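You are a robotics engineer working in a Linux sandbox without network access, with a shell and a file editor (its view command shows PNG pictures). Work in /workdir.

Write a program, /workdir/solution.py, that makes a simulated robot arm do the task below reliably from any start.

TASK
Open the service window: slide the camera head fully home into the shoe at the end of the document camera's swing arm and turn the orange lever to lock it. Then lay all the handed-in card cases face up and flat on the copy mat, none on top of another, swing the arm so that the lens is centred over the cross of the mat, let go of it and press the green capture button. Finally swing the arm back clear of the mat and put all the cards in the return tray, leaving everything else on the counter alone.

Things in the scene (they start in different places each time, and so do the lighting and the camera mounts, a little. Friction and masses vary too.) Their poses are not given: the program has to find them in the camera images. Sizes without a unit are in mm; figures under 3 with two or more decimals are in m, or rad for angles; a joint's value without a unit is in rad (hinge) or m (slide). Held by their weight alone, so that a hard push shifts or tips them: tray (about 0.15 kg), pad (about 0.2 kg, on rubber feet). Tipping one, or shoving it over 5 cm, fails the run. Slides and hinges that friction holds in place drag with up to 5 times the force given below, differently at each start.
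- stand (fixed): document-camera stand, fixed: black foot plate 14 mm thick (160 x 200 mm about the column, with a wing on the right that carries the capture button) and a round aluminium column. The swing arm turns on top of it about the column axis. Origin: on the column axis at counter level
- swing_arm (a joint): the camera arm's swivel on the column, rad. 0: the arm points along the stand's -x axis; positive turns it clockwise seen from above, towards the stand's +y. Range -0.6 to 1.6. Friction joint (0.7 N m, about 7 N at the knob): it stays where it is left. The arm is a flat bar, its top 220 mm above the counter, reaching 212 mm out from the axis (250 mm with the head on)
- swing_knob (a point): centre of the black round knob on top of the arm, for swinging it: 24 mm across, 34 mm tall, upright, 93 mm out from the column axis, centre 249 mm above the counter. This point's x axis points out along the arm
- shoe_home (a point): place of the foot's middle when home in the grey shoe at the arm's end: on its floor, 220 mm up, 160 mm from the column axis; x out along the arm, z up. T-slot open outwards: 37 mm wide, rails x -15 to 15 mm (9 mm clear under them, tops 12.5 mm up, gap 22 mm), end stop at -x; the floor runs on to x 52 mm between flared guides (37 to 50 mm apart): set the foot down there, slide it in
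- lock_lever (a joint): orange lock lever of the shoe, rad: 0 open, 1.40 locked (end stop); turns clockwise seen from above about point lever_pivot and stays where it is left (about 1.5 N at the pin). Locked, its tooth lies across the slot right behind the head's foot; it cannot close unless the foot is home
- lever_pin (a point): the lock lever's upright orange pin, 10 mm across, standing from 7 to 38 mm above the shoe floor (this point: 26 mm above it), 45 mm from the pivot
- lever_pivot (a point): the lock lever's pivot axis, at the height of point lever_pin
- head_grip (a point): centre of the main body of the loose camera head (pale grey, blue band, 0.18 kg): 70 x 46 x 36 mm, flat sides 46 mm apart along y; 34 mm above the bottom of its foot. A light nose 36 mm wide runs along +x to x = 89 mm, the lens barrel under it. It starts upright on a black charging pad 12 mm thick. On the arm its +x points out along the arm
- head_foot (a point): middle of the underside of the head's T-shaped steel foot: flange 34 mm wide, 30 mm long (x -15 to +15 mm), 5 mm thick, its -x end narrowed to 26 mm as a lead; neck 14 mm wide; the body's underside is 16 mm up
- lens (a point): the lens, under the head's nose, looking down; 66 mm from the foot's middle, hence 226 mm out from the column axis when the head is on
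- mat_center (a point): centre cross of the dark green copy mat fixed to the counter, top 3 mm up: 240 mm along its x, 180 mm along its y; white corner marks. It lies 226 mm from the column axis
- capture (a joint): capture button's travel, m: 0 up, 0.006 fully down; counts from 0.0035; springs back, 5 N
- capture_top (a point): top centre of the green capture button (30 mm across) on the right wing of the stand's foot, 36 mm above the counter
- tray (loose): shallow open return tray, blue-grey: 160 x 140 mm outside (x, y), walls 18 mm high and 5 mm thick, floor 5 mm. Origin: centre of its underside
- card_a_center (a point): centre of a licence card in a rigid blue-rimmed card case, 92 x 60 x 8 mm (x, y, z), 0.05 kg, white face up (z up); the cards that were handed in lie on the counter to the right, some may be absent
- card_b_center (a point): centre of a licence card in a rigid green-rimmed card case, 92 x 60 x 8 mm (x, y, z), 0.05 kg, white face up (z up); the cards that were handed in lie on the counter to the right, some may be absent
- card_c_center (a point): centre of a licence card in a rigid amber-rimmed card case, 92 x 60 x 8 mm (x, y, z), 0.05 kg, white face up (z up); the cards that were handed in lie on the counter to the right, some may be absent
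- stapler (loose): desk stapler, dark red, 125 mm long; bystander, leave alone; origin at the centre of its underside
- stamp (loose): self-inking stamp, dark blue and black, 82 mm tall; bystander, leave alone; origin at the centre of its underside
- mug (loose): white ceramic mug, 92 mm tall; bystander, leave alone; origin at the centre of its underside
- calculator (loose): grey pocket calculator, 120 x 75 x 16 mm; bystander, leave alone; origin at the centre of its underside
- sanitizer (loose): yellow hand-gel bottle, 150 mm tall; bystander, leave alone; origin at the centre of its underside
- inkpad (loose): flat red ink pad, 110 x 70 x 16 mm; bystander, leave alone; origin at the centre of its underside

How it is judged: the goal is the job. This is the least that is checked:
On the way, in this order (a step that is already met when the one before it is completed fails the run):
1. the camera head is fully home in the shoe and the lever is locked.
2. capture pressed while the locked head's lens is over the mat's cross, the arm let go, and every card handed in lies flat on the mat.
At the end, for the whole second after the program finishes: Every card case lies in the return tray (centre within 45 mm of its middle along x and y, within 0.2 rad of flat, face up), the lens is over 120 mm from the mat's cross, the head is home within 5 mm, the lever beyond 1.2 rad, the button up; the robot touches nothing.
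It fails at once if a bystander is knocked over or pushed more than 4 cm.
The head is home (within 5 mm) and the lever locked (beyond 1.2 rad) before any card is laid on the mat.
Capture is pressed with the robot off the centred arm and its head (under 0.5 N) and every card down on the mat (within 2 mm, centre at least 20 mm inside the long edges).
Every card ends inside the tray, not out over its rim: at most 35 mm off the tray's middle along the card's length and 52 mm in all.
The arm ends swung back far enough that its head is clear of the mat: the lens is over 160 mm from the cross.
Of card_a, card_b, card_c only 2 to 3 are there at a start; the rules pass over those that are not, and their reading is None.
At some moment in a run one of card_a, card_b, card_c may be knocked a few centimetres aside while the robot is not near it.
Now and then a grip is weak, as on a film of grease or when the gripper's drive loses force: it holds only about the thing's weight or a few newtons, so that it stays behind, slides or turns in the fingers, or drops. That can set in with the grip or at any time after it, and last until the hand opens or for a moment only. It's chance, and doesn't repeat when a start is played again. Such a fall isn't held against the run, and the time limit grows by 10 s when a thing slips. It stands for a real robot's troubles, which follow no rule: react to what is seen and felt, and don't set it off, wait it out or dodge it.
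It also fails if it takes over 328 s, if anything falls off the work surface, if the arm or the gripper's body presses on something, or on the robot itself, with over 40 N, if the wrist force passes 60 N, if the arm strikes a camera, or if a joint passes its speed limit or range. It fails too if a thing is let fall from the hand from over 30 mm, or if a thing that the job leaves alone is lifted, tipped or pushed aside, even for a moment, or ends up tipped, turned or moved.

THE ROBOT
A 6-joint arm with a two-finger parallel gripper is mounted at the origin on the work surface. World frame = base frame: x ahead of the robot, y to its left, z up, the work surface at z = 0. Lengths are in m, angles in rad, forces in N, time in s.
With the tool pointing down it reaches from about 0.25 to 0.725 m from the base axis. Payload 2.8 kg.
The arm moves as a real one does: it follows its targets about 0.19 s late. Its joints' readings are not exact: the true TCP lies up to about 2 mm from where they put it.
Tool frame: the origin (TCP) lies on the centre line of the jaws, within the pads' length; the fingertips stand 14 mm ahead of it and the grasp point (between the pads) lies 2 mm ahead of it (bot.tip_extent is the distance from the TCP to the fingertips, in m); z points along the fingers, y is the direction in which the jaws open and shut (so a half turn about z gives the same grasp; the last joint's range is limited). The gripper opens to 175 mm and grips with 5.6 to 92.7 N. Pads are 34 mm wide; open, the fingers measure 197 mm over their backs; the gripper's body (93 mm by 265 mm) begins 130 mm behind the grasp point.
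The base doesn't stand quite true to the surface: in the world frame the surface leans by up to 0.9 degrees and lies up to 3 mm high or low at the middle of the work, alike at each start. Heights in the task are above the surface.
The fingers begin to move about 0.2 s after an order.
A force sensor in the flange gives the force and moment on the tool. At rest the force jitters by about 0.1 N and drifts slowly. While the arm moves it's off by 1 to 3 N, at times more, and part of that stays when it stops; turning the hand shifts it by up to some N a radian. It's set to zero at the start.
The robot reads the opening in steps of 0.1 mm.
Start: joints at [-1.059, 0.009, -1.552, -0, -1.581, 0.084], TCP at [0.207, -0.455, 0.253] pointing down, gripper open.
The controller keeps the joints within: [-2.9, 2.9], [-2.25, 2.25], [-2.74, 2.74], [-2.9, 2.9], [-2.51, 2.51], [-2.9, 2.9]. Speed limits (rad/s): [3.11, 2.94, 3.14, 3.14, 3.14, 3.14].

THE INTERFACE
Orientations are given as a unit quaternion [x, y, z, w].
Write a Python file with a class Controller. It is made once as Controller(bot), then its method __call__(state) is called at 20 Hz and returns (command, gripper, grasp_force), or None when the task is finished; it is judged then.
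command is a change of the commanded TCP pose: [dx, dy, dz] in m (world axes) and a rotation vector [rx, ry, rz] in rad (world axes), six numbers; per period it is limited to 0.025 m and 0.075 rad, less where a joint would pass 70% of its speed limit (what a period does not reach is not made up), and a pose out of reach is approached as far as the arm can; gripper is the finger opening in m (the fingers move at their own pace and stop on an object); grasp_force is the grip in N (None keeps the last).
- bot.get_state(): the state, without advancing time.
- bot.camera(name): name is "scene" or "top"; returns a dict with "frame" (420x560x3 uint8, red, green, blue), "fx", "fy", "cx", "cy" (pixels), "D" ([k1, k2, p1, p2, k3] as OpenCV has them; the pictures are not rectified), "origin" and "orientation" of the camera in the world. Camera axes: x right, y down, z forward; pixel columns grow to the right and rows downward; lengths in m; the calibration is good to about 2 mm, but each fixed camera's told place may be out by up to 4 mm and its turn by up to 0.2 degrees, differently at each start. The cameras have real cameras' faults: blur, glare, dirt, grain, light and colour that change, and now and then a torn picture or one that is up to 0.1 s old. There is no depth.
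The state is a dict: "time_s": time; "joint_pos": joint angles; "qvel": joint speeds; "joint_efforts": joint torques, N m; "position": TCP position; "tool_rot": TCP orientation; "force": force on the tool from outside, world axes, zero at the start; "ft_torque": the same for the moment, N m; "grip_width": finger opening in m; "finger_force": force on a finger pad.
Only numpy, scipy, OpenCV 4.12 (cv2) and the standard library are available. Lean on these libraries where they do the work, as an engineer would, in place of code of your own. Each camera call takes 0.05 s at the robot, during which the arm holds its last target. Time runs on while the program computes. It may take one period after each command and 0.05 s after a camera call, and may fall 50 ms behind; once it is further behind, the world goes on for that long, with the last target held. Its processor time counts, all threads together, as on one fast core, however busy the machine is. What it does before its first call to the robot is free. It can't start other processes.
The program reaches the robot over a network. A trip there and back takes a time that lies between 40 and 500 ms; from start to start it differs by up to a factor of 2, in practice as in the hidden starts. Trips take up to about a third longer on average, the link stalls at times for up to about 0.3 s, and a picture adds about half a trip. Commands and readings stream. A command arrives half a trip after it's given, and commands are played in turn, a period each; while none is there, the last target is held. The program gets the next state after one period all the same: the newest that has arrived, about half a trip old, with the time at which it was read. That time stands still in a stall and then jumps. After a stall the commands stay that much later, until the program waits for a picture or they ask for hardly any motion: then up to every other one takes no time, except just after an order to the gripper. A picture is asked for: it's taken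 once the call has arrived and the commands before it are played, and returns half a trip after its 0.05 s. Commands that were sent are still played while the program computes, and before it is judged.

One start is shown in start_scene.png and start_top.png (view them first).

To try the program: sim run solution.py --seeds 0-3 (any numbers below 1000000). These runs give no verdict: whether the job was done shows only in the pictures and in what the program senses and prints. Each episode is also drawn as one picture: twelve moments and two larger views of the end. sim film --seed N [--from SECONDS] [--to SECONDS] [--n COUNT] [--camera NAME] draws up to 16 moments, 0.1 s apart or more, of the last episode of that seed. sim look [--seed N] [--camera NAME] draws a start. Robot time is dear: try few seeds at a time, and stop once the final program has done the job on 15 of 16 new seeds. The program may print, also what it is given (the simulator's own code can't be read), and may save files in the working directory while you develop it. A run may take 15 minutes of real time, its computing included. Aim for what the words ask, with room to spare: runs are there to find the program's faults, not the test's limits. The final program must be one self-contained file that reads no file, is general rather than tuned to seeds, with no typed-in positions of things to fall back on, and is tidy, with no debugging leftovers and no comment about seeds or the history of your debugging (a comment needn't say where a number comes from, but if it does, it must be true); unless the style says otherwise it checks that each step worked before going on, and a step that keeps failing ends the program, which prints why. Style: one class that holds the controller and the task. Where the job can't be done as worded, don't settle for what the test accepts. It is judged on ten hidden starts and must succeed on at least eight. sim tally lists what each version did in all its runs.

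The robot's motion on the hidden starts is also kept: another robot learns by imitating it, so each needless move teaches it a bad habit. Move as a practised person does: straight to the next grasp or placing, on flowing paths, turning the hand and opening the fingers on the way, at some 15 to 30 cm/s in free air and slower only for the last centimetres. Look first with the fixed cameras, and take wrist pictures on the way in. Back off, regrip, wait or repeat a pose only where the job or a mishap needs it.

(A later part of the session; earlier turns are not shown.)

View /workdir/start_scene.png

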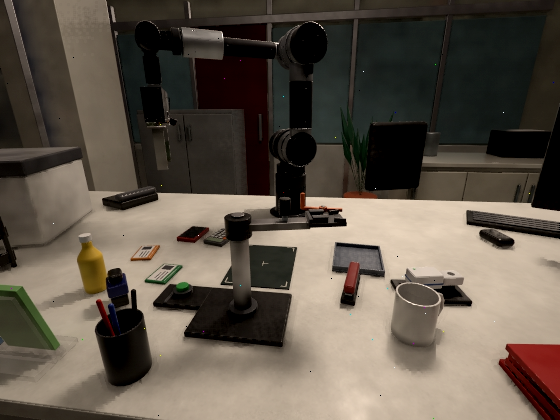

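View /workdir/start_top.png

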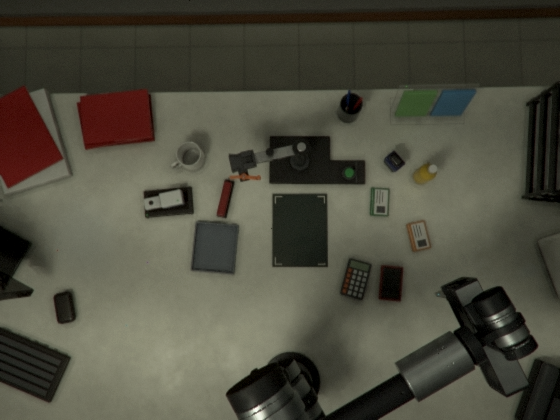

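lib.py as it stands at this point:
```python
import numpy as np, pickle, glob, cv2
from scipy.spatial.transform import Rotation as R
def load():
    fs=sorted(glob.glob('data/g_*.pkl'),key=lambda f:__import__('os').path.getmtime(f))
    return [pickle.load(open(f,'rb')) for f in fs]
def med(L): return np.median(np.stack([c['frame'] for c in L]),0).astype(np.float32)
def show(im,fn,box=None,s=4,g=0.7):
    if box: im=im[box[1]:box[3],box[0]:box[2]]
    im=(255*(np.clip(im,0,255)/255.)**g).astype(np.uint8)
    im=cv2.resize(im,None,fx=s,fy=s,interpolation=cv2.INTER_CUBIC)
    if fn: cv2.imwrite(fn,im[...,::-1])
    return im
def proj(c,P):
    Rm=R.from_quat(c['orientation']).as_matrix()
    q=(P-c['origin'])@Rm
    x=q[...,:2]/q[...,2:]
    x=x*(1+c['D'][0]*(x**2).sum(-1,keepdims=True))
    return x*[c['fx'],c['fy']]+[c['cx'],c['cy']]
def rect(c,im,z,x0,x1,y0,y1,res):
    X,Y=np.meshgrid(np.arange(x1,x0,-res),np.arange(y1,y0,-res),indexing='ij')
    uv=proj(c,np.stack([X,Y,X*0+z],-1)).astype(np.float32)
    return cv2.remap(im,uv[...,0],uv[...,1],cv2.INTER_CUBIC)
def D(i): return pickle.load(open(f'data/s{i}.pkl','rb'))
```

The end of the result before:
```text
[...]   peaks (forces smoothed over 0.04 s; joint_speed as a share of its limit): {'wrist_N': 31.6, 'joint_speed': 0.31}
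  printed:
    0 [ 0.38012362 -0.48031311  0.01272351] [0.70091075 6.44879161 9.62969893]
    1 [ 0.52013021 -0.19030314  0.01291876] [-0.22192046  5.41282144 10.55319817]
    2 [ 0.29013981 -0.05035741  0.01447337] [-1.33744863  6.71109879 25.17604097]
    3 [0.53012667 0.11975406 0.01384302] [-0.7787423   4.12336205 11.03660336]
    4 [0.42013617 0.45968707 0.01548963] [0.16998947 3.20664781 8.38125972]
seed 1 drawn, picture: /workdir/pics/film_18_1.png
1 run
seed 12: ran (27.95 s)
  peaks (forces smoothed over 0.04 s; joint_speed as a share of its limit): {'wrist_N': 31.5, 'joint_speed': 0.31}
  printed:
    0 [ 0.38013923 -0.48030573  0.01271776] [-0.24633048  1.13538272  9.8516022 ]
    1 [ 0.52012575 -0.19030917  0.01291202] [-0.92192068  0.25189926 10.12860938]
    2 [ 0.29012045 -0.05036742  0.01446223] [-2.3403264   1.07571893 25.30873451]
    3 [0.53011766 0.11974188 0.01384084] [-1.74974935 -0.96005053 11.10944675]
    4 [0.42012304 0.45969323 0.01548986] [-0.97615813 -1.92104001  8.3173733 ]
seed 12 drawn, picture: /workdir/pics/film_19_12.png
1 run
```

```bash
cd /workdir; cat > v0.py <<'E'
from lib import *
import time
A=np.array([[.38,-.48,1],[.52,-.19,1],[.29,-.05,1],[.53,.12,1],[.42,.46,1]]); b=np.array([12.72,12.91,14.47,13.84,15.49])-14
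c=np.linalg.lstsq(A,b,rcond=None)[0]; print(c,A@c-b)
RES=.003
def plan(c,im,z):
    X,Y=np.meshgrid(np.arange(.15,.85,RES),np.arange(-.62,.62,RES))
    uv=proj(c,np.stack([X,Y,X*0+z],-1)).astype(np.float32)
    return cv2.remap(im,uv[...,0],uv[...,1],cv2.INTER_LINEAR)
def match(img,rects,yaws,excl=()):
    best=(-1,)
    for a in yaws:
        Rm=np.array([[np.cos(a),-np.sin(a)],[np.sin(a),np.cos(a)]])
        polys=[np.array([[r[0],r[2]],[r[1],r[2]],[r[1],r[3]],[r[0],r[3]]])@Rm.T/1000/RES for r in rects]
        lo=np.floor(np.vstack(polys).min(0)); sz=(np.ceil(np.vstack(polys).max(0))-lo+1).astype(int)
        T=np.zeros((sz[1],sz[0]),np.float32); M=T.copy()
        for p,r in zip(polys,rects):
            q=np.round((p-lo)*16).astype(np.int32)
            cv2.fillConvexPoly(T,q,r[4],8,4); cv2.fillConvexPoly(M,q,1,8,4)
        s=cv2.matchTemplate(img,T,cv2.TM_CCOEFF_NORMED,mask=M)
        X,Y=np.meshgrid(.15+(np.arange(s.shape[1])-lo[0])*RES,-.62+(np.arange(s.shape[0])-lo[1])*RES)
        for e in excl: s[np.hypot(X-e[0],Y-e[1])<e[2]]=-1
        i=np.unravel_index(np.nanargmax(s),s.shape)
        if s[i]>best[0]: best=(s[i],X[i],Y[i],a)
    return np.array(best)
if __name__=='__main__':
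  np.set_printoptions(precision=3,suppress=True,linewidth=200)
  out={}
  for i in range(16):
    d=D(i); c=d['top'][0]; im=med(d['top']); g=np.log(im.mean(2)+8)
    t=time.time()
    st=match(plan(c,g,.014),[(-92,92,-112,112,1),(-92,14,-228,0,1),(-80,80,-100,100,0),(-78,2,-216,0,0)],np.arange(-.3,.3,.02))
    mat=match(plan(c,g,.003),[(-135,135,-105,105,1),(-120,120,-90,90,0)],np.arange(-.4,.4,.02))
    tr=match(plan(c,g,.018),[(-92,92,-82,82,1),(-80,80,-70,70,0)],np.arange(-.4,.4,.04),[(*st[1:3],.2),(*mat[1:3],.2)])
    hd=match(plan(c,g,.064),[(-45,70,-33,33,0),(-35,35,-23,23,1),(35,89,-18,18,1),(60,72,-6,6,0)],np.arange(1,2.2,.04))
    cd=match(plan(c,g,.008),[(-52,52,-36,36,.8),(-46,46,-30,30,.3),(-42,42,-26,18,1),(-36,-14,-18,8,0)],np.arange(-.5,.5,.05))
    print(i,st,mat,tr,hd,cd,round(time.time()-t,2),np.hypot(*(st-mat)[1:3]).round(3),np.arctan2(*(st-mat)[2:0:-1]).round(3))
    out[i]=dict(st=st,mat=mat,tr=tr,hd=hd,cd=cd)
  pickle.dump(out,open('data/coarse.pkl','wb'))
E
python3 v0.py
```

```text
[-4.9245452   3.15988014  2.08218199] [-0.02588765  0.01104126  0.02606987  0.01135865 -0.02258213]
0 [ 0.73   0.693 -0.023  0.02 ] [ 0.844  0.462 -0.002 -0.08 ] [ 0.612  0.429  0.265 -0.04 ] [0.896 0.6   0.367 1.68 ] [ 0.742  0.591 -0.296  0.3  ] 2.71 0.232 -0.091
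1 [0.799 0.699 0.013 0.08 ] [ 0.912  0.468 -0.002  0.06 ] [0.837 0.417 0.253 0.08 ] [0.905 0.567 0.394 1.32 ] [ 0.768  0.432 -0.281  0.3  ] 2.76 0.231 0.065
2 [ 0.758  0.711 -0.065  0.06 ] [ 0.887  0.483 -0.086  0.1  ] [0.732 0.426 0.238 0.16 ] [0.878 0.594 0.385 1.68 ] [ 0.756  0.456 -0.302  0.3  ] 2.64 0.229 0.092
3 [ 0.735  0.687 -0.056  0.   ] [ 0.874  0.459 -0.035 -0.08 ] [ 0.696  0.42   0.259 -0.2  ] [0.867 0.573 0.361 1.48 ] [ 0.777  0.501 -0.422  0.3  ] 2.49 0.229 -0.092
4 [ 0.693  0.72  -0.023 -0.08 ] [ 0.851  0.495  0.016 -0.2  ] [0.67  0.438 0.247 0.08 ] [0.883 0.576 0.4   1.56 ] [ 0.758  0.456 -0.278 -0.1  ] 2.68 0.228 -0.172
5 [ 0.806  0.714 -0.005 -0.06 ] [ 0.904  0.489  0.034 -0.18 ] [0.809 0.423 0.262 0.04 ] [0.889 0.594 0.385 1.52 ] [ 0.739  0.582 -0.293  0.1  ] 2.95 0.228 -0.172
6 [ 0.732  0.705 -0.041 -0.04 ] [ 0.899  0.477 -0.026 -0.08 ] [0.867 0.417 0.271 0.04 ] [0.874 0.573 0.349 1.12 ] [ 0.755  0.48  -0.413 -0.3  ] 3.01 0.228 -0.066
7 [ 0.678  0.708  0.001 -0.06 ] [ 0.891  0.48  -0.008  0.04 ] [ 0.756  0.426  0.262 -0.12 ] [0.886 0.588 0.355 1.52 ] [ 0.734  0.579 -0.29  -0.35 ] 2.69 0.228 0.039
8 [0.682 0.696 0.007 0.04 ] [0.868 0.468 0.001 0.02 ] [0.842 0.426 0.262 0.16 ] [0.903 0.579 0.343 1.28 ] [ 0.721  0.48  -0.416  0.05 ] 2.67 0.228 0.026
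9 [ 0.802  0.723 -0.047  0.04 ] [ 0.913  0.498 -0.086  0.16 ] [ 0.638  0.432  0.25  -0.12 ] [0.856 0.585 0.376 1.16 ] [ 0.769  0.591 -0.281  0.3  ] 2.87 0.228 0.172
10 [ 0.773  0.723 -0.05  -0.08 ] [ 0.907  0.492 -0.059  0.04 ] [ 0.74   0.432  0.244 -0.12 ] [0.875 0.591 0.394 1.52 ] [ 0.761  0.498 -0.422 -0.   ] 2.78 0.231 0.039
11 [ 0.725  0.684 -0.029 -0.1  ] [ 0.859  0.459  0.016 -0.2  ] [0.865 0.417 0.271 0.2  ] [0.901 0.585 0.355 1.68 ] [ 0.736  0.429 -0.287  0.25 ] 2.88 0.229 -0.197
12 [ 0.761  0.699 -0.008 -0.02 ] [ 0.909  0.474  0.019 -0.12 ] [ 0.776  0.414  0.25  -0.08 ] [0.866 0.591 0.4   1.28 ] [ 0.773  0.513 -0.419 -0.25 ] 2.93 0.227 -0.119
13 [ 0.784  0.729  0.001 -0.06 ] [ 0.912  0.501  0.046 -0.2  ] [ 0.794  0.42   0.271 -0.12 ] [0.885 0.606 0.361 1.28 ] [ 0.763  0.462 -0.272  0.3  ] 3.09 0.232 -0.195
14 [ 0.683  0.711 -0.035  0.08 ] [ 0.893  0.486 -0.068  0.14 ] [ 0.796  0.42   0.28  -0.   ] [0.809 0.585 0.388 1.6  ] [ 0.755  0.558 -0.293 -0.25 ] 2.99 0.227 0.146
15 [ 0.666  0.708  0.001 -0.1  ] [ 0.912  0.48   0.031 -0.12 ] [ 0.84   0.411  0.265 -0.08 ] [0.778 0.603 0.394 1.56 ] [ 0.757  0.582 -0.287  0.2  ] 2.95 0.23 -0.131
```

```bash
cd /workdir; cat > v1.py <<'E'
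from lib import *
from types import SimpleNamespace as NS
from scipy.optimize import least_squares
import time
LEAN=R.from_rotvec([0.00316,0.00492,0]); Z0=np.array([0,0,.00208])
def view(L):
    c=L[0]; im=med(L)
    return NS(im=im,grey=np.sqrt(im.mean(2)/255).astype(np.float32),R=(LEAN.inv()*R.from_quat(c['orientation'])).as_matrix(),o=LEAN.inv().apply(c['origin']-Z0),f=np.array([c['fx'],c['fy']]),c=np.array([c['cx'],c['cy']]),k=c['D'][0],fix=np.zeros(6))
def project(v,P,fix=None):
    fix=v.fix if fix is None else fix
    q=(P-v.o-fix[:3])@(cv2.Rodrigues(fix[3:6])[0]@v.R)
    x=q[...,:2]/q[...,2:]
    return x*(1+v.k*(x**2).sum(-1,keepdims=True))*v.f+v.c
def rz(a): return np.array([[np.cos(a),-np.sin(a),0],[np.sin(a),np.cos(a),0],[0,0,1]])
def box(x0,x1,y0,y1,z0,z1,pol=0): return (np.array([[x0,y0],[x1,y0],[x1,y1],[x0,y1]])/1e3,z0/1e3,z1/1e3,pol)
def cyl(x,y,r,z0,z1,pol=0):
    a=np.arange(20)*np.pi/10
    return (np.c_[x+r*np.cos(a),y+r*np.sin(a)]/1e3,z0/1e3,z1/1e3,pol)
def outline(part,eye,step):
    V,z0,z1,pol=part; W=np.roll(V,-1,0); d=W-V
    vis=(d[:,1]*(eye[0]-V[:,0])-d[:,0]*(eye[1]-V[:,1]))>0
    segs=[]
    for i in range(len(V)):
        if z0==z1 or not vis[i]: segs.append(([*V[i],z1],[*W[i],z1]))
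        else: segs.append(([*V[i],z0],[*W[i],z0]))
        if z0!=z1 and vis[i]!=vis[i-1]:
            segs.append(([*V[i],z1],[*V[i],z0]) if vis[i] else ([*V[i],z0],[*V[i],z1]))
    P=[];T=[]
    for a,b in np.array(segs):
        L=np.linalg.norm(b-a); n=max(1,int(L/step))
        P.append(a+(b-a)*((np.arange(n)+.5)/n)[:,None]); T.append(np.tile((b-a)/L,(n,1)))
    return np.vstack(P),np.vstack(T)
def hidden(P,eye,part):
    V,z0,z1,_=part; d=np.roll(V,-1,0)-V
    N=np.vstack([np.c_[d[:,1],-d[:,0],0*d[:,0]]/np.linalg.norm(d,axis=1)[:,None],[[0,0,1],[0,0,-1]]])
    off=np.r_[(N[:-2,:2]*V).sum(1),z1,-z0]+.002
    a=P@N.T-off; b=(eye-P)@N.T; b[np.abs(b)<1e-12]=1e-12
    t=-a/b
    return np.where(b<0,t,0).max(1).clip(0)<np.where(b>0,t,1).min(1)
def samples(v,bodies,step=.006):
    out=[]
    for k,(parts,Rm,t) in enumerate(bodies):
        eye=(v.o-t)@Rm
        for part in parts:
            if part[3] is None: continue
            P,T=outline(part,eye,step); W=P@Rm.T+t; ok=np.ones(len(P),bool)
            for p2,R2,t2 in bodies:
                for o in p2:
                    if o is not part and o[2]>o[1]: ok&=~hidden((W-t2)@R2,(v.o-t2)@R2,o)
            out.append((np.full(ok.sum(),k),P[ok],T[ok],np.full(ok.sum(),part[3])))
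    return [np.concatenate(x) for x in zip(*out)]
def world(bodies,k,P):
    Rs=np.array([b[1] for b in bodies]); ts=np.array([b[2] for b in bodies])
    return np.einsum('nij,nj->ni',Rs[k],P)+ts[k]
def search(v,bodies,S,reach,fix):
    k,P,T,pol=S
    u=project(v,world(bodies,k,P),fix); t=project(v,world(bodies,k,P+T*1e-3),fix)-u
    t/=np.linalg.norm(t,axis=1)[:,None]; n=np.c_[-t[:,1],t[:,0]]
    s=np.arange(-reach-.75,reach+.76,.25)
    prof=0
    for a in(-1,0,1):
        q=(u[:,None]+a*t[:,None]+s[None,:,None]*n[:,None]).astype(np.float32)
        prof=prof+cv2.remap(v.grey,q[...,0],q[...,1],cv2.INTER_CUBIC)/3
    g=prof[:,6:]-prof[:,:-6]; s=s[3:-3]
    G=np.where(pol[:,None]==0,np.abs(g),-g*pol[:,None]).clip(0)
    peak=np.zeros_like(G); peak[:,1:-1]=G[:,1:-1]*(G[:,1:-1]>=G[:,2:])*(G[:,1:-1]>G[:,:-2])
    j=np.argmax(peak*np.exp(-.5*(s/reach)**2),1).clip(1,len(s)-2); i=np.arange(len(j))
    a,b,c=G[i,j-1],G[i,j],G[i,j+1]
    off=s[j]+.25*np.clip((a-c)/(2*(a-2*b+c)-1e-9),-.5,.5)
    return u+off[:,None]*n,n,np.clip((peak[i,j]-.015)/.08,0,1),np.sign(g[i,j])
def fit(views,build,x0,sig,reaches=(4,2.5,1.5),camfit=False):
    x0=np.array(x0,float); m=len(x0); sig=np.array(sig,float)
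    z0=np.r_[x0,np.zeros(7*len(views))]; sg=np.r_[sig,np.tile([.0023]*3+[.0014]*3+[.3] if camfit else [1e-6]*6+[.3],len(views))]
    z=z0.copy()
    fx=lambda z,j:views[j].fix+z[m+7*j:m+7*j+6]
    for reach in reaches:
        B=build(z[:m]); SS=[samples(v,B) for v in views]; E=[search(v,B,S,reach,fx(z,j)) for j,(v,S) in enumerate(zip(views,SS))]
        def res(w,raw=False):
            z=z0+w*sg; B=build(z[:m]); r=[]
            for j,(v,S,(u,n,wt,sn)) in enumerate(zip(views,SS,E)):
                e=((project(v,world(B,S[0],S[1]),fx(z,j))-u)*n).sum(1)-sn*z[m+7*j+6]
                r.append(e if raw else wt*np.sign(e)*np.sqrt(np.log1p((e/(.3*reach))**2))*.3*reach/.6)
            return r if raw else np.concatenate(r+[w])
        w=least_squares(res,(z-z0)/sg,max_nfev=12,method='lm' if 0 else 'trf').x; z=z0+w*sg
    raw=res(w,True)
    if camfit:
        for j,v in enumerate(views): v.fix=fx(z,j)
    return z[:m],NS(raw=raw,SS=SS,E=E,B=build(z[:m]),bleed=z[m+6::7])
def draw(v,info,j,box_,s=5):
    im=show(v.im,None,box_,s)
    S=info.SS[j]; u=project(v,world(info.B,S[0],S[1])); 
    for p,q,w in zip(u,info.E[j][0],info.E[j][2]):
        cv2.circle(im,tuple(np.round((p-box_[:2]+.5)*s-.5).astype(int)),1,(255,0,0),-1)
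        if w>.3: cv2.circle(im,tuple(np.round((q-box_[:2]+.5)*s-.5).astype(int)),1,(0,255,0),-1)
    return im
def planv(v,Rm,t,z,x0,x1,y0,y1,res=.25,axis='z'):
    X,Y=np.meshgrid(np.arange(x0,x1,res),np.arange(y1,y0,-res))
    P=np.stack([X,Y,X*0+z],-1) if axis=='z' else np.stack([X,X*0+z,Y],-1)
    uv=project(v,P/1e3@Rm.T+t).astype(np.float32)
    return cv2.remap(v.im,uv[...,0],uv[...,1],cv2.INTER_CUBIC)
def grid(im,x0,y1,res=.25,step=10):
    im=show(im/np.percentile(im,99)*255,None,s=1).copy(); o=im.copy()
    for x in range(-300,300,step):
        u=int(round((x-x0)/res)); cv2.line(o,(u,0),(u,2000),(255,255,0),1); cv2.putText(im,str(x),(u,10),0,.33,(255,0,0))
        u=int(round((y1-x)/res)); cv2.line(o,(0,u),(2000,u),(255,255,0),1); cv2.putText(im,str(x),(0,u),0,.33,(255,0,0))
    return (im*.8+o*.2).astype(np.uint8)
STAND=[box(-80,80,-100,100,0,14,-1),box(-78,2,-216,-100,0,14,-1),cyl(0,0,18,14,200,None),cyl(0,0,26,200,240,None)]
MAT=[box(-120,120,-90,90,3,3,-1)]
if __name__=='__main__':
  np.set_printoptions(precision=4,suppress=True,linewidth=200)
  co=pickle.load(open('data/coarse.pkl','rb')); out={}
  for i in range(16):
    d=D(i); V=[view(d['top']),view(d['scene'])]
    def build(x):
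        return [([box(-80,80,-100,100,0,14,-1),box(x[6],x[7],x[8],-100,0,14,-1),cyl(0,0,18,14,200,None),cyl(0,0,26,200,240,None)],rz(x[2]),np.r_[x[:2],0]),(MAT,rz(x[5]),np.r_[x[3:5],0])]
    t=time.time()
    x,info=fit(V[:1],build,np.r_[co[i]['st'][1:],co[i]['mat'][1:],-80,0,-216],[.01,.01,.1]*2+[1,1,1],(3,1.5))
    x,info=fit(V,build,x,[.01,.01,.1]*2+[1,1,1],(6,3,1.5),True)
    print(i,x[:6],np.hypot(*(x[:2]-x[3:5])).round(4),V[0].fix*1e3,V[1].fix*1e3,info.bleed,round(time.time()-t,2))
    out[i]=(x,V)
    if i==4: cv2.imwrite('pics/a.png',np.hstack([draw(V[0],info,0,(220,110,390,290)),draw(V[1],info,1,(130,190,330,370))])[...,::-1])
  pickle.dump(out,open('data/fit1.pkl','wb'))
  im=np.mean([planv(V[0],rz(x[2]),np.r_[x[:2],0],14,-100,100,-240,120,.4) for x,V in out.values()],0)
  im2=np.mean([planv(V[0],rz(x[2]),np.r_[x[:2],0],36,-100,100,-240,120,.4) for x,V in out.values()],0)
  ims=[]
  for x,V in out.values():
      a=np.arctan2(*(V[1].o[:2]-x[:2])[::-1])+np.pi/2
      ims.append(planv(V[1],rz(a),np.r_[x[:2],0],0,-60,60,-40,320,.4,'y'))
  cv2.imwrite('pics/b.png',np.hstack([grid(im,-100,120,.4),grid(im2,-100,120,.4),grid(np.mean(ims,0),-60,320,.4)])[...,::-1])
E
python3 v1.py
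```

View /workdir/pics/a.png

View /workdir/pics/b.png

```text
0 [ 0.6856 -0.0239  0.0339  0.4561 -0.0044 -0.0878] 0.2304 [-3.0095 -0.9982 -1.3325 -0.6565  1.7315 -1.2472] [ 3.6744  1.2534 -0.9915 -0.1313 -0.4448  1.0294] [0.2437 0.3891] 1.11
1 [ 0.6975  0.0069  0.0898  0.4673 -0.008   0.0624] 0.2306 [-0.9068 -3.0577 -0.738  -1.9713  0.3848 -0.5227] [ 1.082   3.7622  5.4105  0.4075  0.8253 -0.5582] [ 0.2974 -0.102 ] 0.45
2 [ 0.7066 -0.0603  0.0629  0.4767 -0.0835  0.0977] 0.2311 [-3.184   0.5784 -1.2696  0.4463  1.897  -0.1571] [ 3.9067 -0.7312  5.0194 -1.079  -0.4802  0.5172] [0.3589 0.3708] 0.33
3 [ 0.6864 -0.0529  0.0176  0.4571 -0.0325 -0.0861] 0.2302 [-0.893   1.2737 -0.0032  0.7931  0.4156 -0.7283] [ 1.0725 -1.5315  2.2024 -0.5994 -0.4467  1.2179] [0.1898 0.5604] 0.48
4 [ 0.7161 -0.0301 -0.0877  0.4897  0.0124 -0.1835] 0.2304 [-2.4842 -1.2238  0.0484 -0.907   1.4255 -1.3712] [ 3.0365  1.5808  1.1355 -0.1212 -1.2003  1.0434] [0.3126 0.1815] 0.45
5 [ 0.714  -0.007  -0.0431  0.487   0.034  -0.1803] 0.2307 [-0.9121 -0.436  -0.2231 -0.5581  0.2835  0.3858] [ 1.0729  0.5781  0.8959 -0.562  -0.9526 -0.5257] [0.3564 0.2905] 0.46
6 [ 0.7042 -0.0439 -0.025   0.4741 -0.0259 -0.077 ] 0.2308 [-0.9463  0.0529  0.3211 -0.0176  0.2637 -1.3887] [ 1.1015 -0.0139  2.2674 -0.1239  0.0784  1.4397] [0.3115 0.3394] 0.49
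7 [ 0.705   0.0027 -0.0583  0.4747 -0.007   0.0404] 0.2306 [-3.3752  0.8276 -0.6356  0.5634  2.1165 -0.3382] [ 4.1437 -1.0122  2.0922 -0.0656 -1.0068  0.7622] [0.2724 0.0817] 0.35
8 [0.6943 0.0069 0.0556 0.4633 0.0019 0.0205] 0.2311 [-1.1053  0.7504 -1.1642  0.4901  0.5508 -0.0736] [ 1.333  -0.9238  3.2711  0.3375  1.6702  0.3879] [0.3357 0.2106] 0.47
9 [ 0.7191 -0.046   0.0542  0.4919 -0.087   0.1797] 0.2309 [-2.8055 -0.3982 -0.9382 -0.2229  1.6588  0.1467] [ 3.4351  0.4679  4.8036 -0.8295 -1.1853 -0.1424] [0.312  0.0369] 0.4
10 [ 0.7205 -0.0515 -0.0731  0.4898 -0.0574  0.0292] 0.2307 [-1.3582  0.0198 -0.4827  0.021   0.5954 -1.8419] [ 1.636   0.0239  3.0161 -0.3378  0.1846  1.9088] [0.304  0.4448] 0.42
11 [ 0.6836 -0.0336 -0.0958  0.4572  0.0138 -0.204 ] 0.2313 [-0.7263 -0.5671  0.6202 -0.4643  0.2557 -1.9106] [ 0.8534  0.7769  3.8878 -0.3383 -0.2635  1.7299] [0.2159 0.2801] 0.34
12 [ 0.7004 -0.0138 -0.0162  0.472   0.0171 -0.1355] 0.2305 [-0.8878 -0.8371  0.2335 -0.6198  0.2729 -2.1524] [ 1.0449  1.1213  3.3873 -0.358   0.2836  1.8716] [0.3199 0.5307] 0.33
13 [ 0.7219 -0.0004 -0.0517  0.495   0.0453 -0.1986] 0.2315 [-3.4933 -0.895  -0.3915 -0.6399  1.9898 -2.2669] [ 4.2467  1.1741  0.9974 -0.1816 -0.9475  2.0758] [0.2714 0.716 ] 0.36
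14 [ 0.712  -0.0388  0.0724  0.4836 -0.0711  0.1376] 0.2307 [-1.5593 -0.8372 -0.4162 -0.488   0.9648 -0.0339] [ 1.9126  1.013   4.2588 -0.2799  0.1585 -0.1956] [0.1688 0.0659] 0.33
15 [ 0.7087 -0.0053 -0.0919  0.4801  0.0274 -0.1398] 0.2309 [-1.0404 -1.0488  0.2885 -0.6915  0.3975 -2.4798] [ 1.2281  1.3699  4.1467 -0.374   0.506   2.1178] [0.2174 0.5824] 0.34
```

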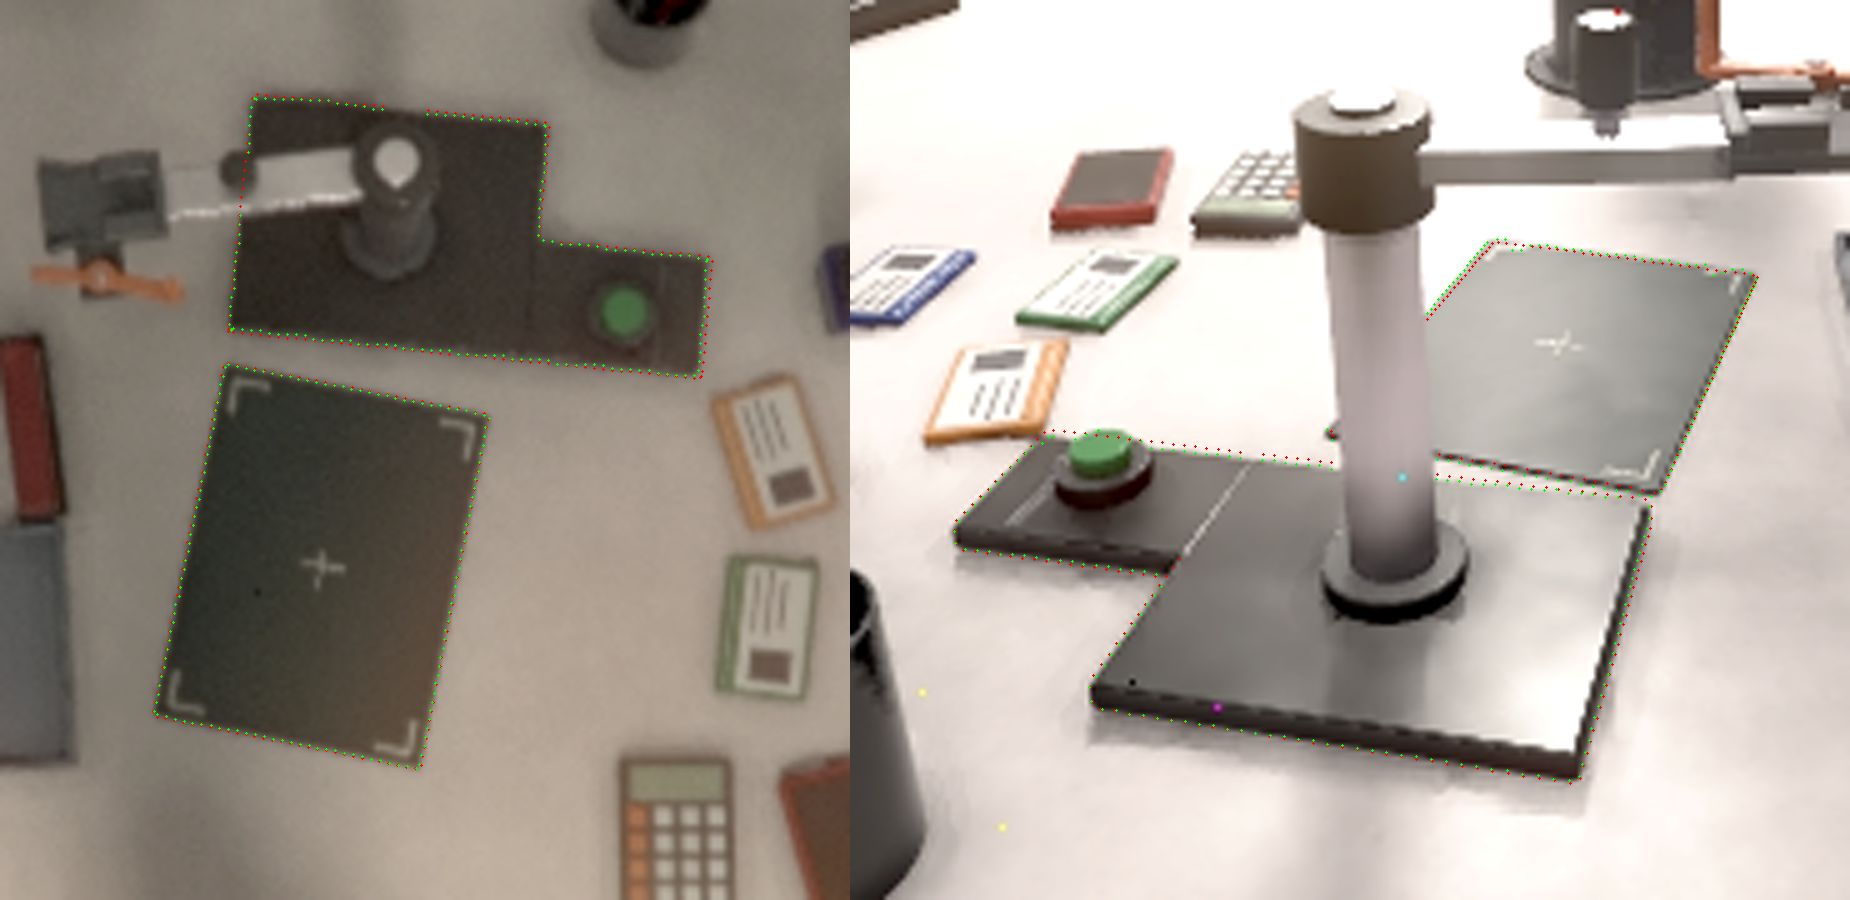

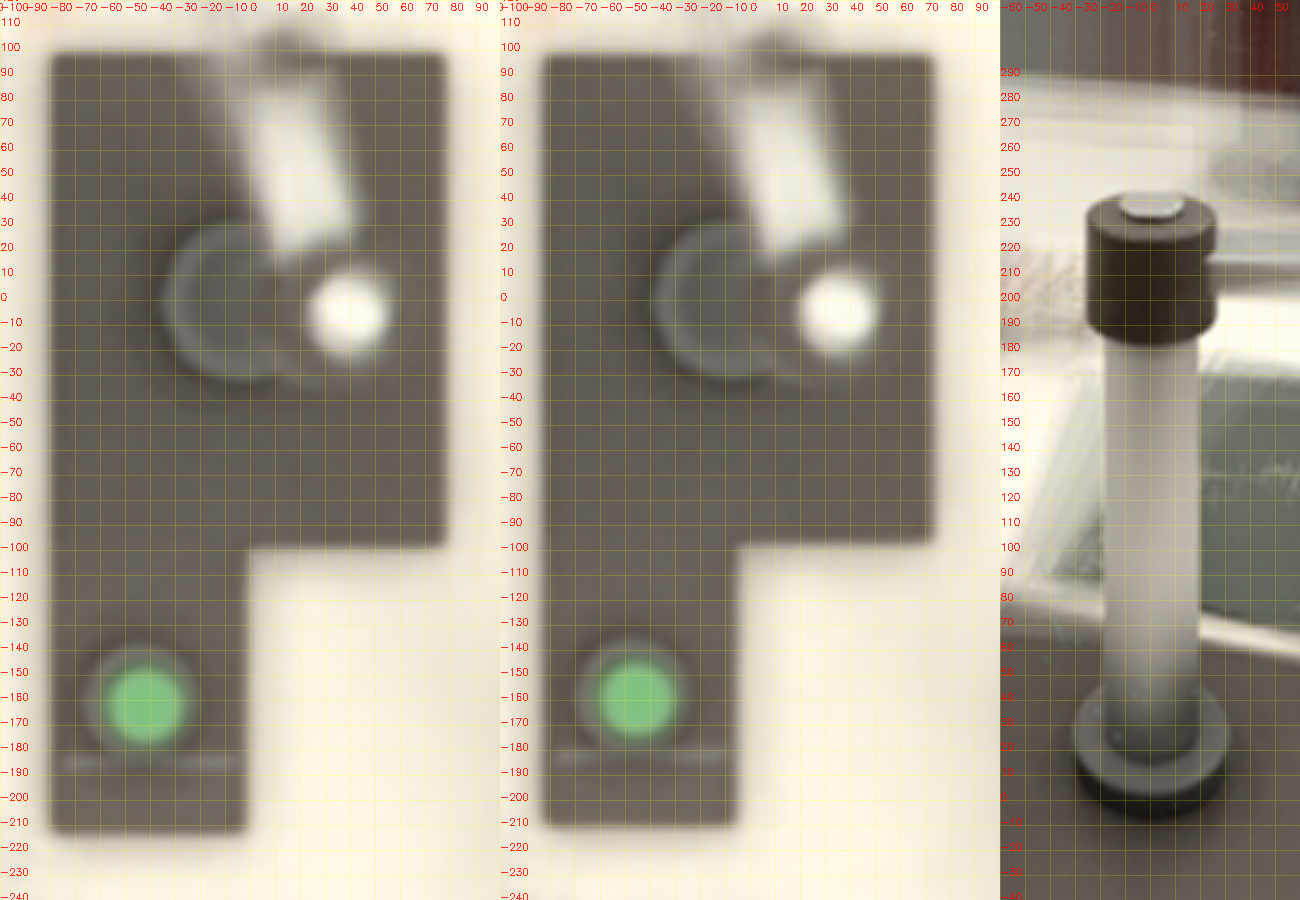

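```bash
cd /workdir; cat > v2.py <<'E'
from v1 import *
import v1
np.set_printoptions(precision=4,suppress=True,linewidth=200)
co=pickle.load(open('data/coarse.pkl','rb')); F=pickle.load(open('data/fit1.pkl','rb'))
STAND=[box(-75,85,-100,100,0,14,-1),box(-75,5,-215,-100,0,14,-1),cyl(0,0,19,14,190,None),cyl(0,0,26,190,232,-1),cyl(-40,-160,15,36,36,1)]
ARM=[box(26,138,-14,14,206,220,0),box(138,212,-26,26,208,228,0),cyl(93,0,12,232,266,-1)]
HEAD=[box(-35,35,-23,23,52,52,1),box(35,89,-18,18,48,48,1),cyl(66,0,7,49,49,-1)]
out={}
for i in range(16):
    x,V=F[i]
    for v in V: v.fix=np.array([0,0,.0025,0,0,0])
    c=x[:2]-.005*rz(x[2])[:2,0]
    sc=[]
    A=np.arange(1.3,2.3,.01)
    for a in A:
        im=planv(V[0],rz(a),np.r_[c,0],225,145,205,-40,40,2).mean(2)
        sc.append(im[10:30].mean())
    a=A[np.argmin(sc)]
    def build(x): return [(STAND,rz(x[2]),np.r_[x[:2],0]),(MAT,rz(x[5]),np.r_[x[3:5],0]),(ARM,rz(x[6]),np.r_[x[:2],0])]
    x,info=fit(V,build,np.r_[c,x[2:6],a],[.01,.01,.1]*2+[.1],(5,3,1.5),True)
    h,_=fit(V[:1],lambda h:[(HEAD,rz(h[2]),np.r_[h[:2],.012])],co[i]['hd'][1:],[.01,.01,.1],(3,1.5))
    k,_=fit(V[:1],lambda h:[([box(-46,46,-30,30,8,8,-1)],rz(h[2]),np.r_[h[:2],0])],co[i]['cd'][1:],[.01,.01,.1],(2,1.5))
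    t,_=fit(V[:1],lambda h:[([box(-80,80,-70,70,0,18,-1)],rz(h[2]),np.r_[h[:2],0])],co[i]['tr'][1:],[.01,.01,.1],(2,1.5))
    print(i,x,round(a,2),np.hypot(*(x[:2]-x[3:5])).round(4),V[0].fix*1e3,V[1].fix*1e3)
    out[i]=(x,V,h,k,t)
pickle.dump(out,open('data/fit2.pkl','wb'))
O=out.values()
def nrm(im): return im/im.mean((0,1))
a=np.mean([nrm(planv(V[0],rz(x[6]),np.r_[x[:2],0],228,-40,230,-50,90,.2)) for x,V,*_ in O],0)
b=np.mean([nrm(planv(V[1],rz(x[6]),np.r_[x[:2],0],0,-40,230,180,310,.2,'y')) for x,V,*_ in O],0)
cv2.imwrite('pics/a.png',np.vstack([grid(a,-40,90,.2),grid(b,-40,310,.2)])[...,::-1])
a=np.mean([nrm(planv(V[0],rz(h[2]),np.r_[h[:2],0.012],52,-90,110,-60,60)) for x,V,h,*_ in O],0)
b=np.mean([nrm(planv(V[1],rz(h[2]),np.r_[h[:2],0.012],-23,-90,110,-30,90,.25,'y')) for x,V,h,*_ in O],0)
c=np.mean([nrm(planv(V[0],rz(k[2]),np.r_[k[:2],0],8,-60,60,-36,36,.15)) for x,V,h,k,t in O],0)
d=np.mean([nrm(planv(V[1],rz(k[2]),np.r_[k[:2],0],8,-60,60,-36,36,.15)) for x,V,h,k,t in O],0)
cv2.imwrite('pics/b.png',np.hstack([np.vstack([grid(a,-90,60),grid(b,-90,90)]),np.vstack([grid(c,-60,36,.15),grid(d,-60,36,.15)])])[...,::-1])
E
python3 v2.py
```

View /workdir/pics/a.png

View /workdir/pics/b.png

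```text
0 [ 0.6803 -0.0254  0.0352  0.4554 -0.0056 -0.0877  1.8714] 1.81 0.2257 [-4.0656 -1.4404  0.067  -1.0611  1.5243 -0.808 ] [ 4.1142  1.5748 -0.6209 -2.8348 -1.6109  0.4815]
1 [ 0.6952  0.0056  0.091   0.4696 -0.0086  0.0624  1.9487] 1.93 0.2261 [-0.4532 -2.8191  2.0948 -2.4375 -0.5139 -0.1115] [ 0.1943  2.8977  3.0758 -0.5724 -0.0705 -0.7793]
2 [ 0.7009 -0.0616  0.064   0.4758 -0.0842  0.0988  1.9329] 1.92 0.2263 [-3.9782  0.9506  0.9614 -0.0789  2.0957  0.0937] [ 4.0672 -0.8589  5.1044 -1.3733 -0.3919  0.302 ]
3 [ 0.6804 -0.053   0.0182  0.456  -0.0328 -0.0863  1.8254] 1.85 0.2253 [-2.0962  0.6911  1.4919  0.9642  0.4885 -0.8644] [ 2.2138 -0.6732  3.0212 -0.8176  0.0228  1.1428]
4 [ 0.7107 -0.0306 -0.0869  0.4892  0.0116 -0.1832  1.6962] 1.67 0.2255 [-2.6634 -1.5311  2.0742 -1.1992  1.7235 -1.2598] [ 2.7182  1.6252  0.6504 -0.9684 -1.4792  0.8713]
5 [ 0.7095 -0.0073 -0.0418  0.4874  0.0338 -0.1805  1.9299] 1.95 0.2259 [-0.9838 -0.1372  2.0439 -0.8546  0.1772  0.7292] [ 0.9425  0.1735  0.0318 -0.4793 -0.8019 -0.7532]
6 [ 0.6993 -0.0438 -0.0245  0.4743 -0.0258 -0.0772  1.8058] 1.8 0.2257 [-0.8232 -0.6573  0.7235  0.4244  0.252  -1.4291] [ 0.8037  0.6483  1.303  -1.2282  0.1747  1.2647]
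7 [ 0.701   0.0027 -0.0564  0.4753 -0.0069  0.0405  1.7476] 1.74 0.226 [-3.2961  1.1099  2.219   0.4321  1.8946 -0.3842] [ 3.2096 -1.0924  1.1469 -0.4728 -2.0025  0.8152]
8 [0.6899 0.0068 0.0567 0.4636 0.0024 0.0206 2.0182] 2.02 0.2263 [-0.947   0.7875  0.8909  0.7415  0.4624  0.0548] [ 0.8957 -0.8233  2.7525  0.534   1.2518  0.2232]
9 [ 0.716  -0.0463  0.0539  0.4936 -0.0868  0.1797  2.0376] 2.02 0.226 [-3.0812 -0.1795  0.7614 -0.2138  0.7119  0.4124] [ 2.8929  0.1708  0.9579 -2.1611 -0.1086 -0.37  ]
10 [ 0.7159 -0.0521 -0.0737  0.49   -0.0582  0.0293  1.8166] 1.8 0.226 [-1.9549  0.2394  1.7158 -0.5131  0.3098 -1.4386] [ 1.9248 -0.1468  1.7801 -1.9463  0.5486  1.556 ]
11 [ 0.6778 -0.0331 -0.0954  0.4565  0.0137 -0.2039  1.6702] 1.7 0.2262 [-0.8873 -1.5142  1.2189 -0.0123  0.5963 -1.951 ] [ 0.9653  1.5229  4.0305 -0.5606 -0.2288  1.5357]
12 [ 0.6946 -0.0142 -0.0152  0.471   0.0167 -0.135   1.8769] 1.87 0.2257 [-1.8519 -0.9413  2.4645 -0.8174  0.4339 -1.7595] [ 1.9521  0.9946  3.9952 -0.104   0.7264  1.5224]
13 [ 0.7137 -0.0009 -0.0487  0.4922  0.0445 -0.1981  1.7326] 1.71 0.2262 [-4.8077 -1.4915  0.3398 -0.755   2.9357 -2.0172] [ 5.1232  1.5717  1.8938 -1.1005  0.372   1.7113]
14 [ 0.708  -0.0395  0.0737  0.4843 -0.071   0.1374  1.9507] 1.93 0.2258 [-1.6468 -1.2602  0.8465 -0.1896  0.5754 -0.0317] [ 1.5636  1.2736  3.2405 -1.4602 -0.0534 -0.314 ]
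15 [ 0.7031 -0.0055 -0.0917  0.4794  0.0267 -0.1397  1.7853] 1.8 0.226 [-1.7065 -2.0502  1.4165 -0.4885  0.4792 -2.3497] [ 1.7747  2.1165  4.2077 -2.341   0.2028  1.7474]
```

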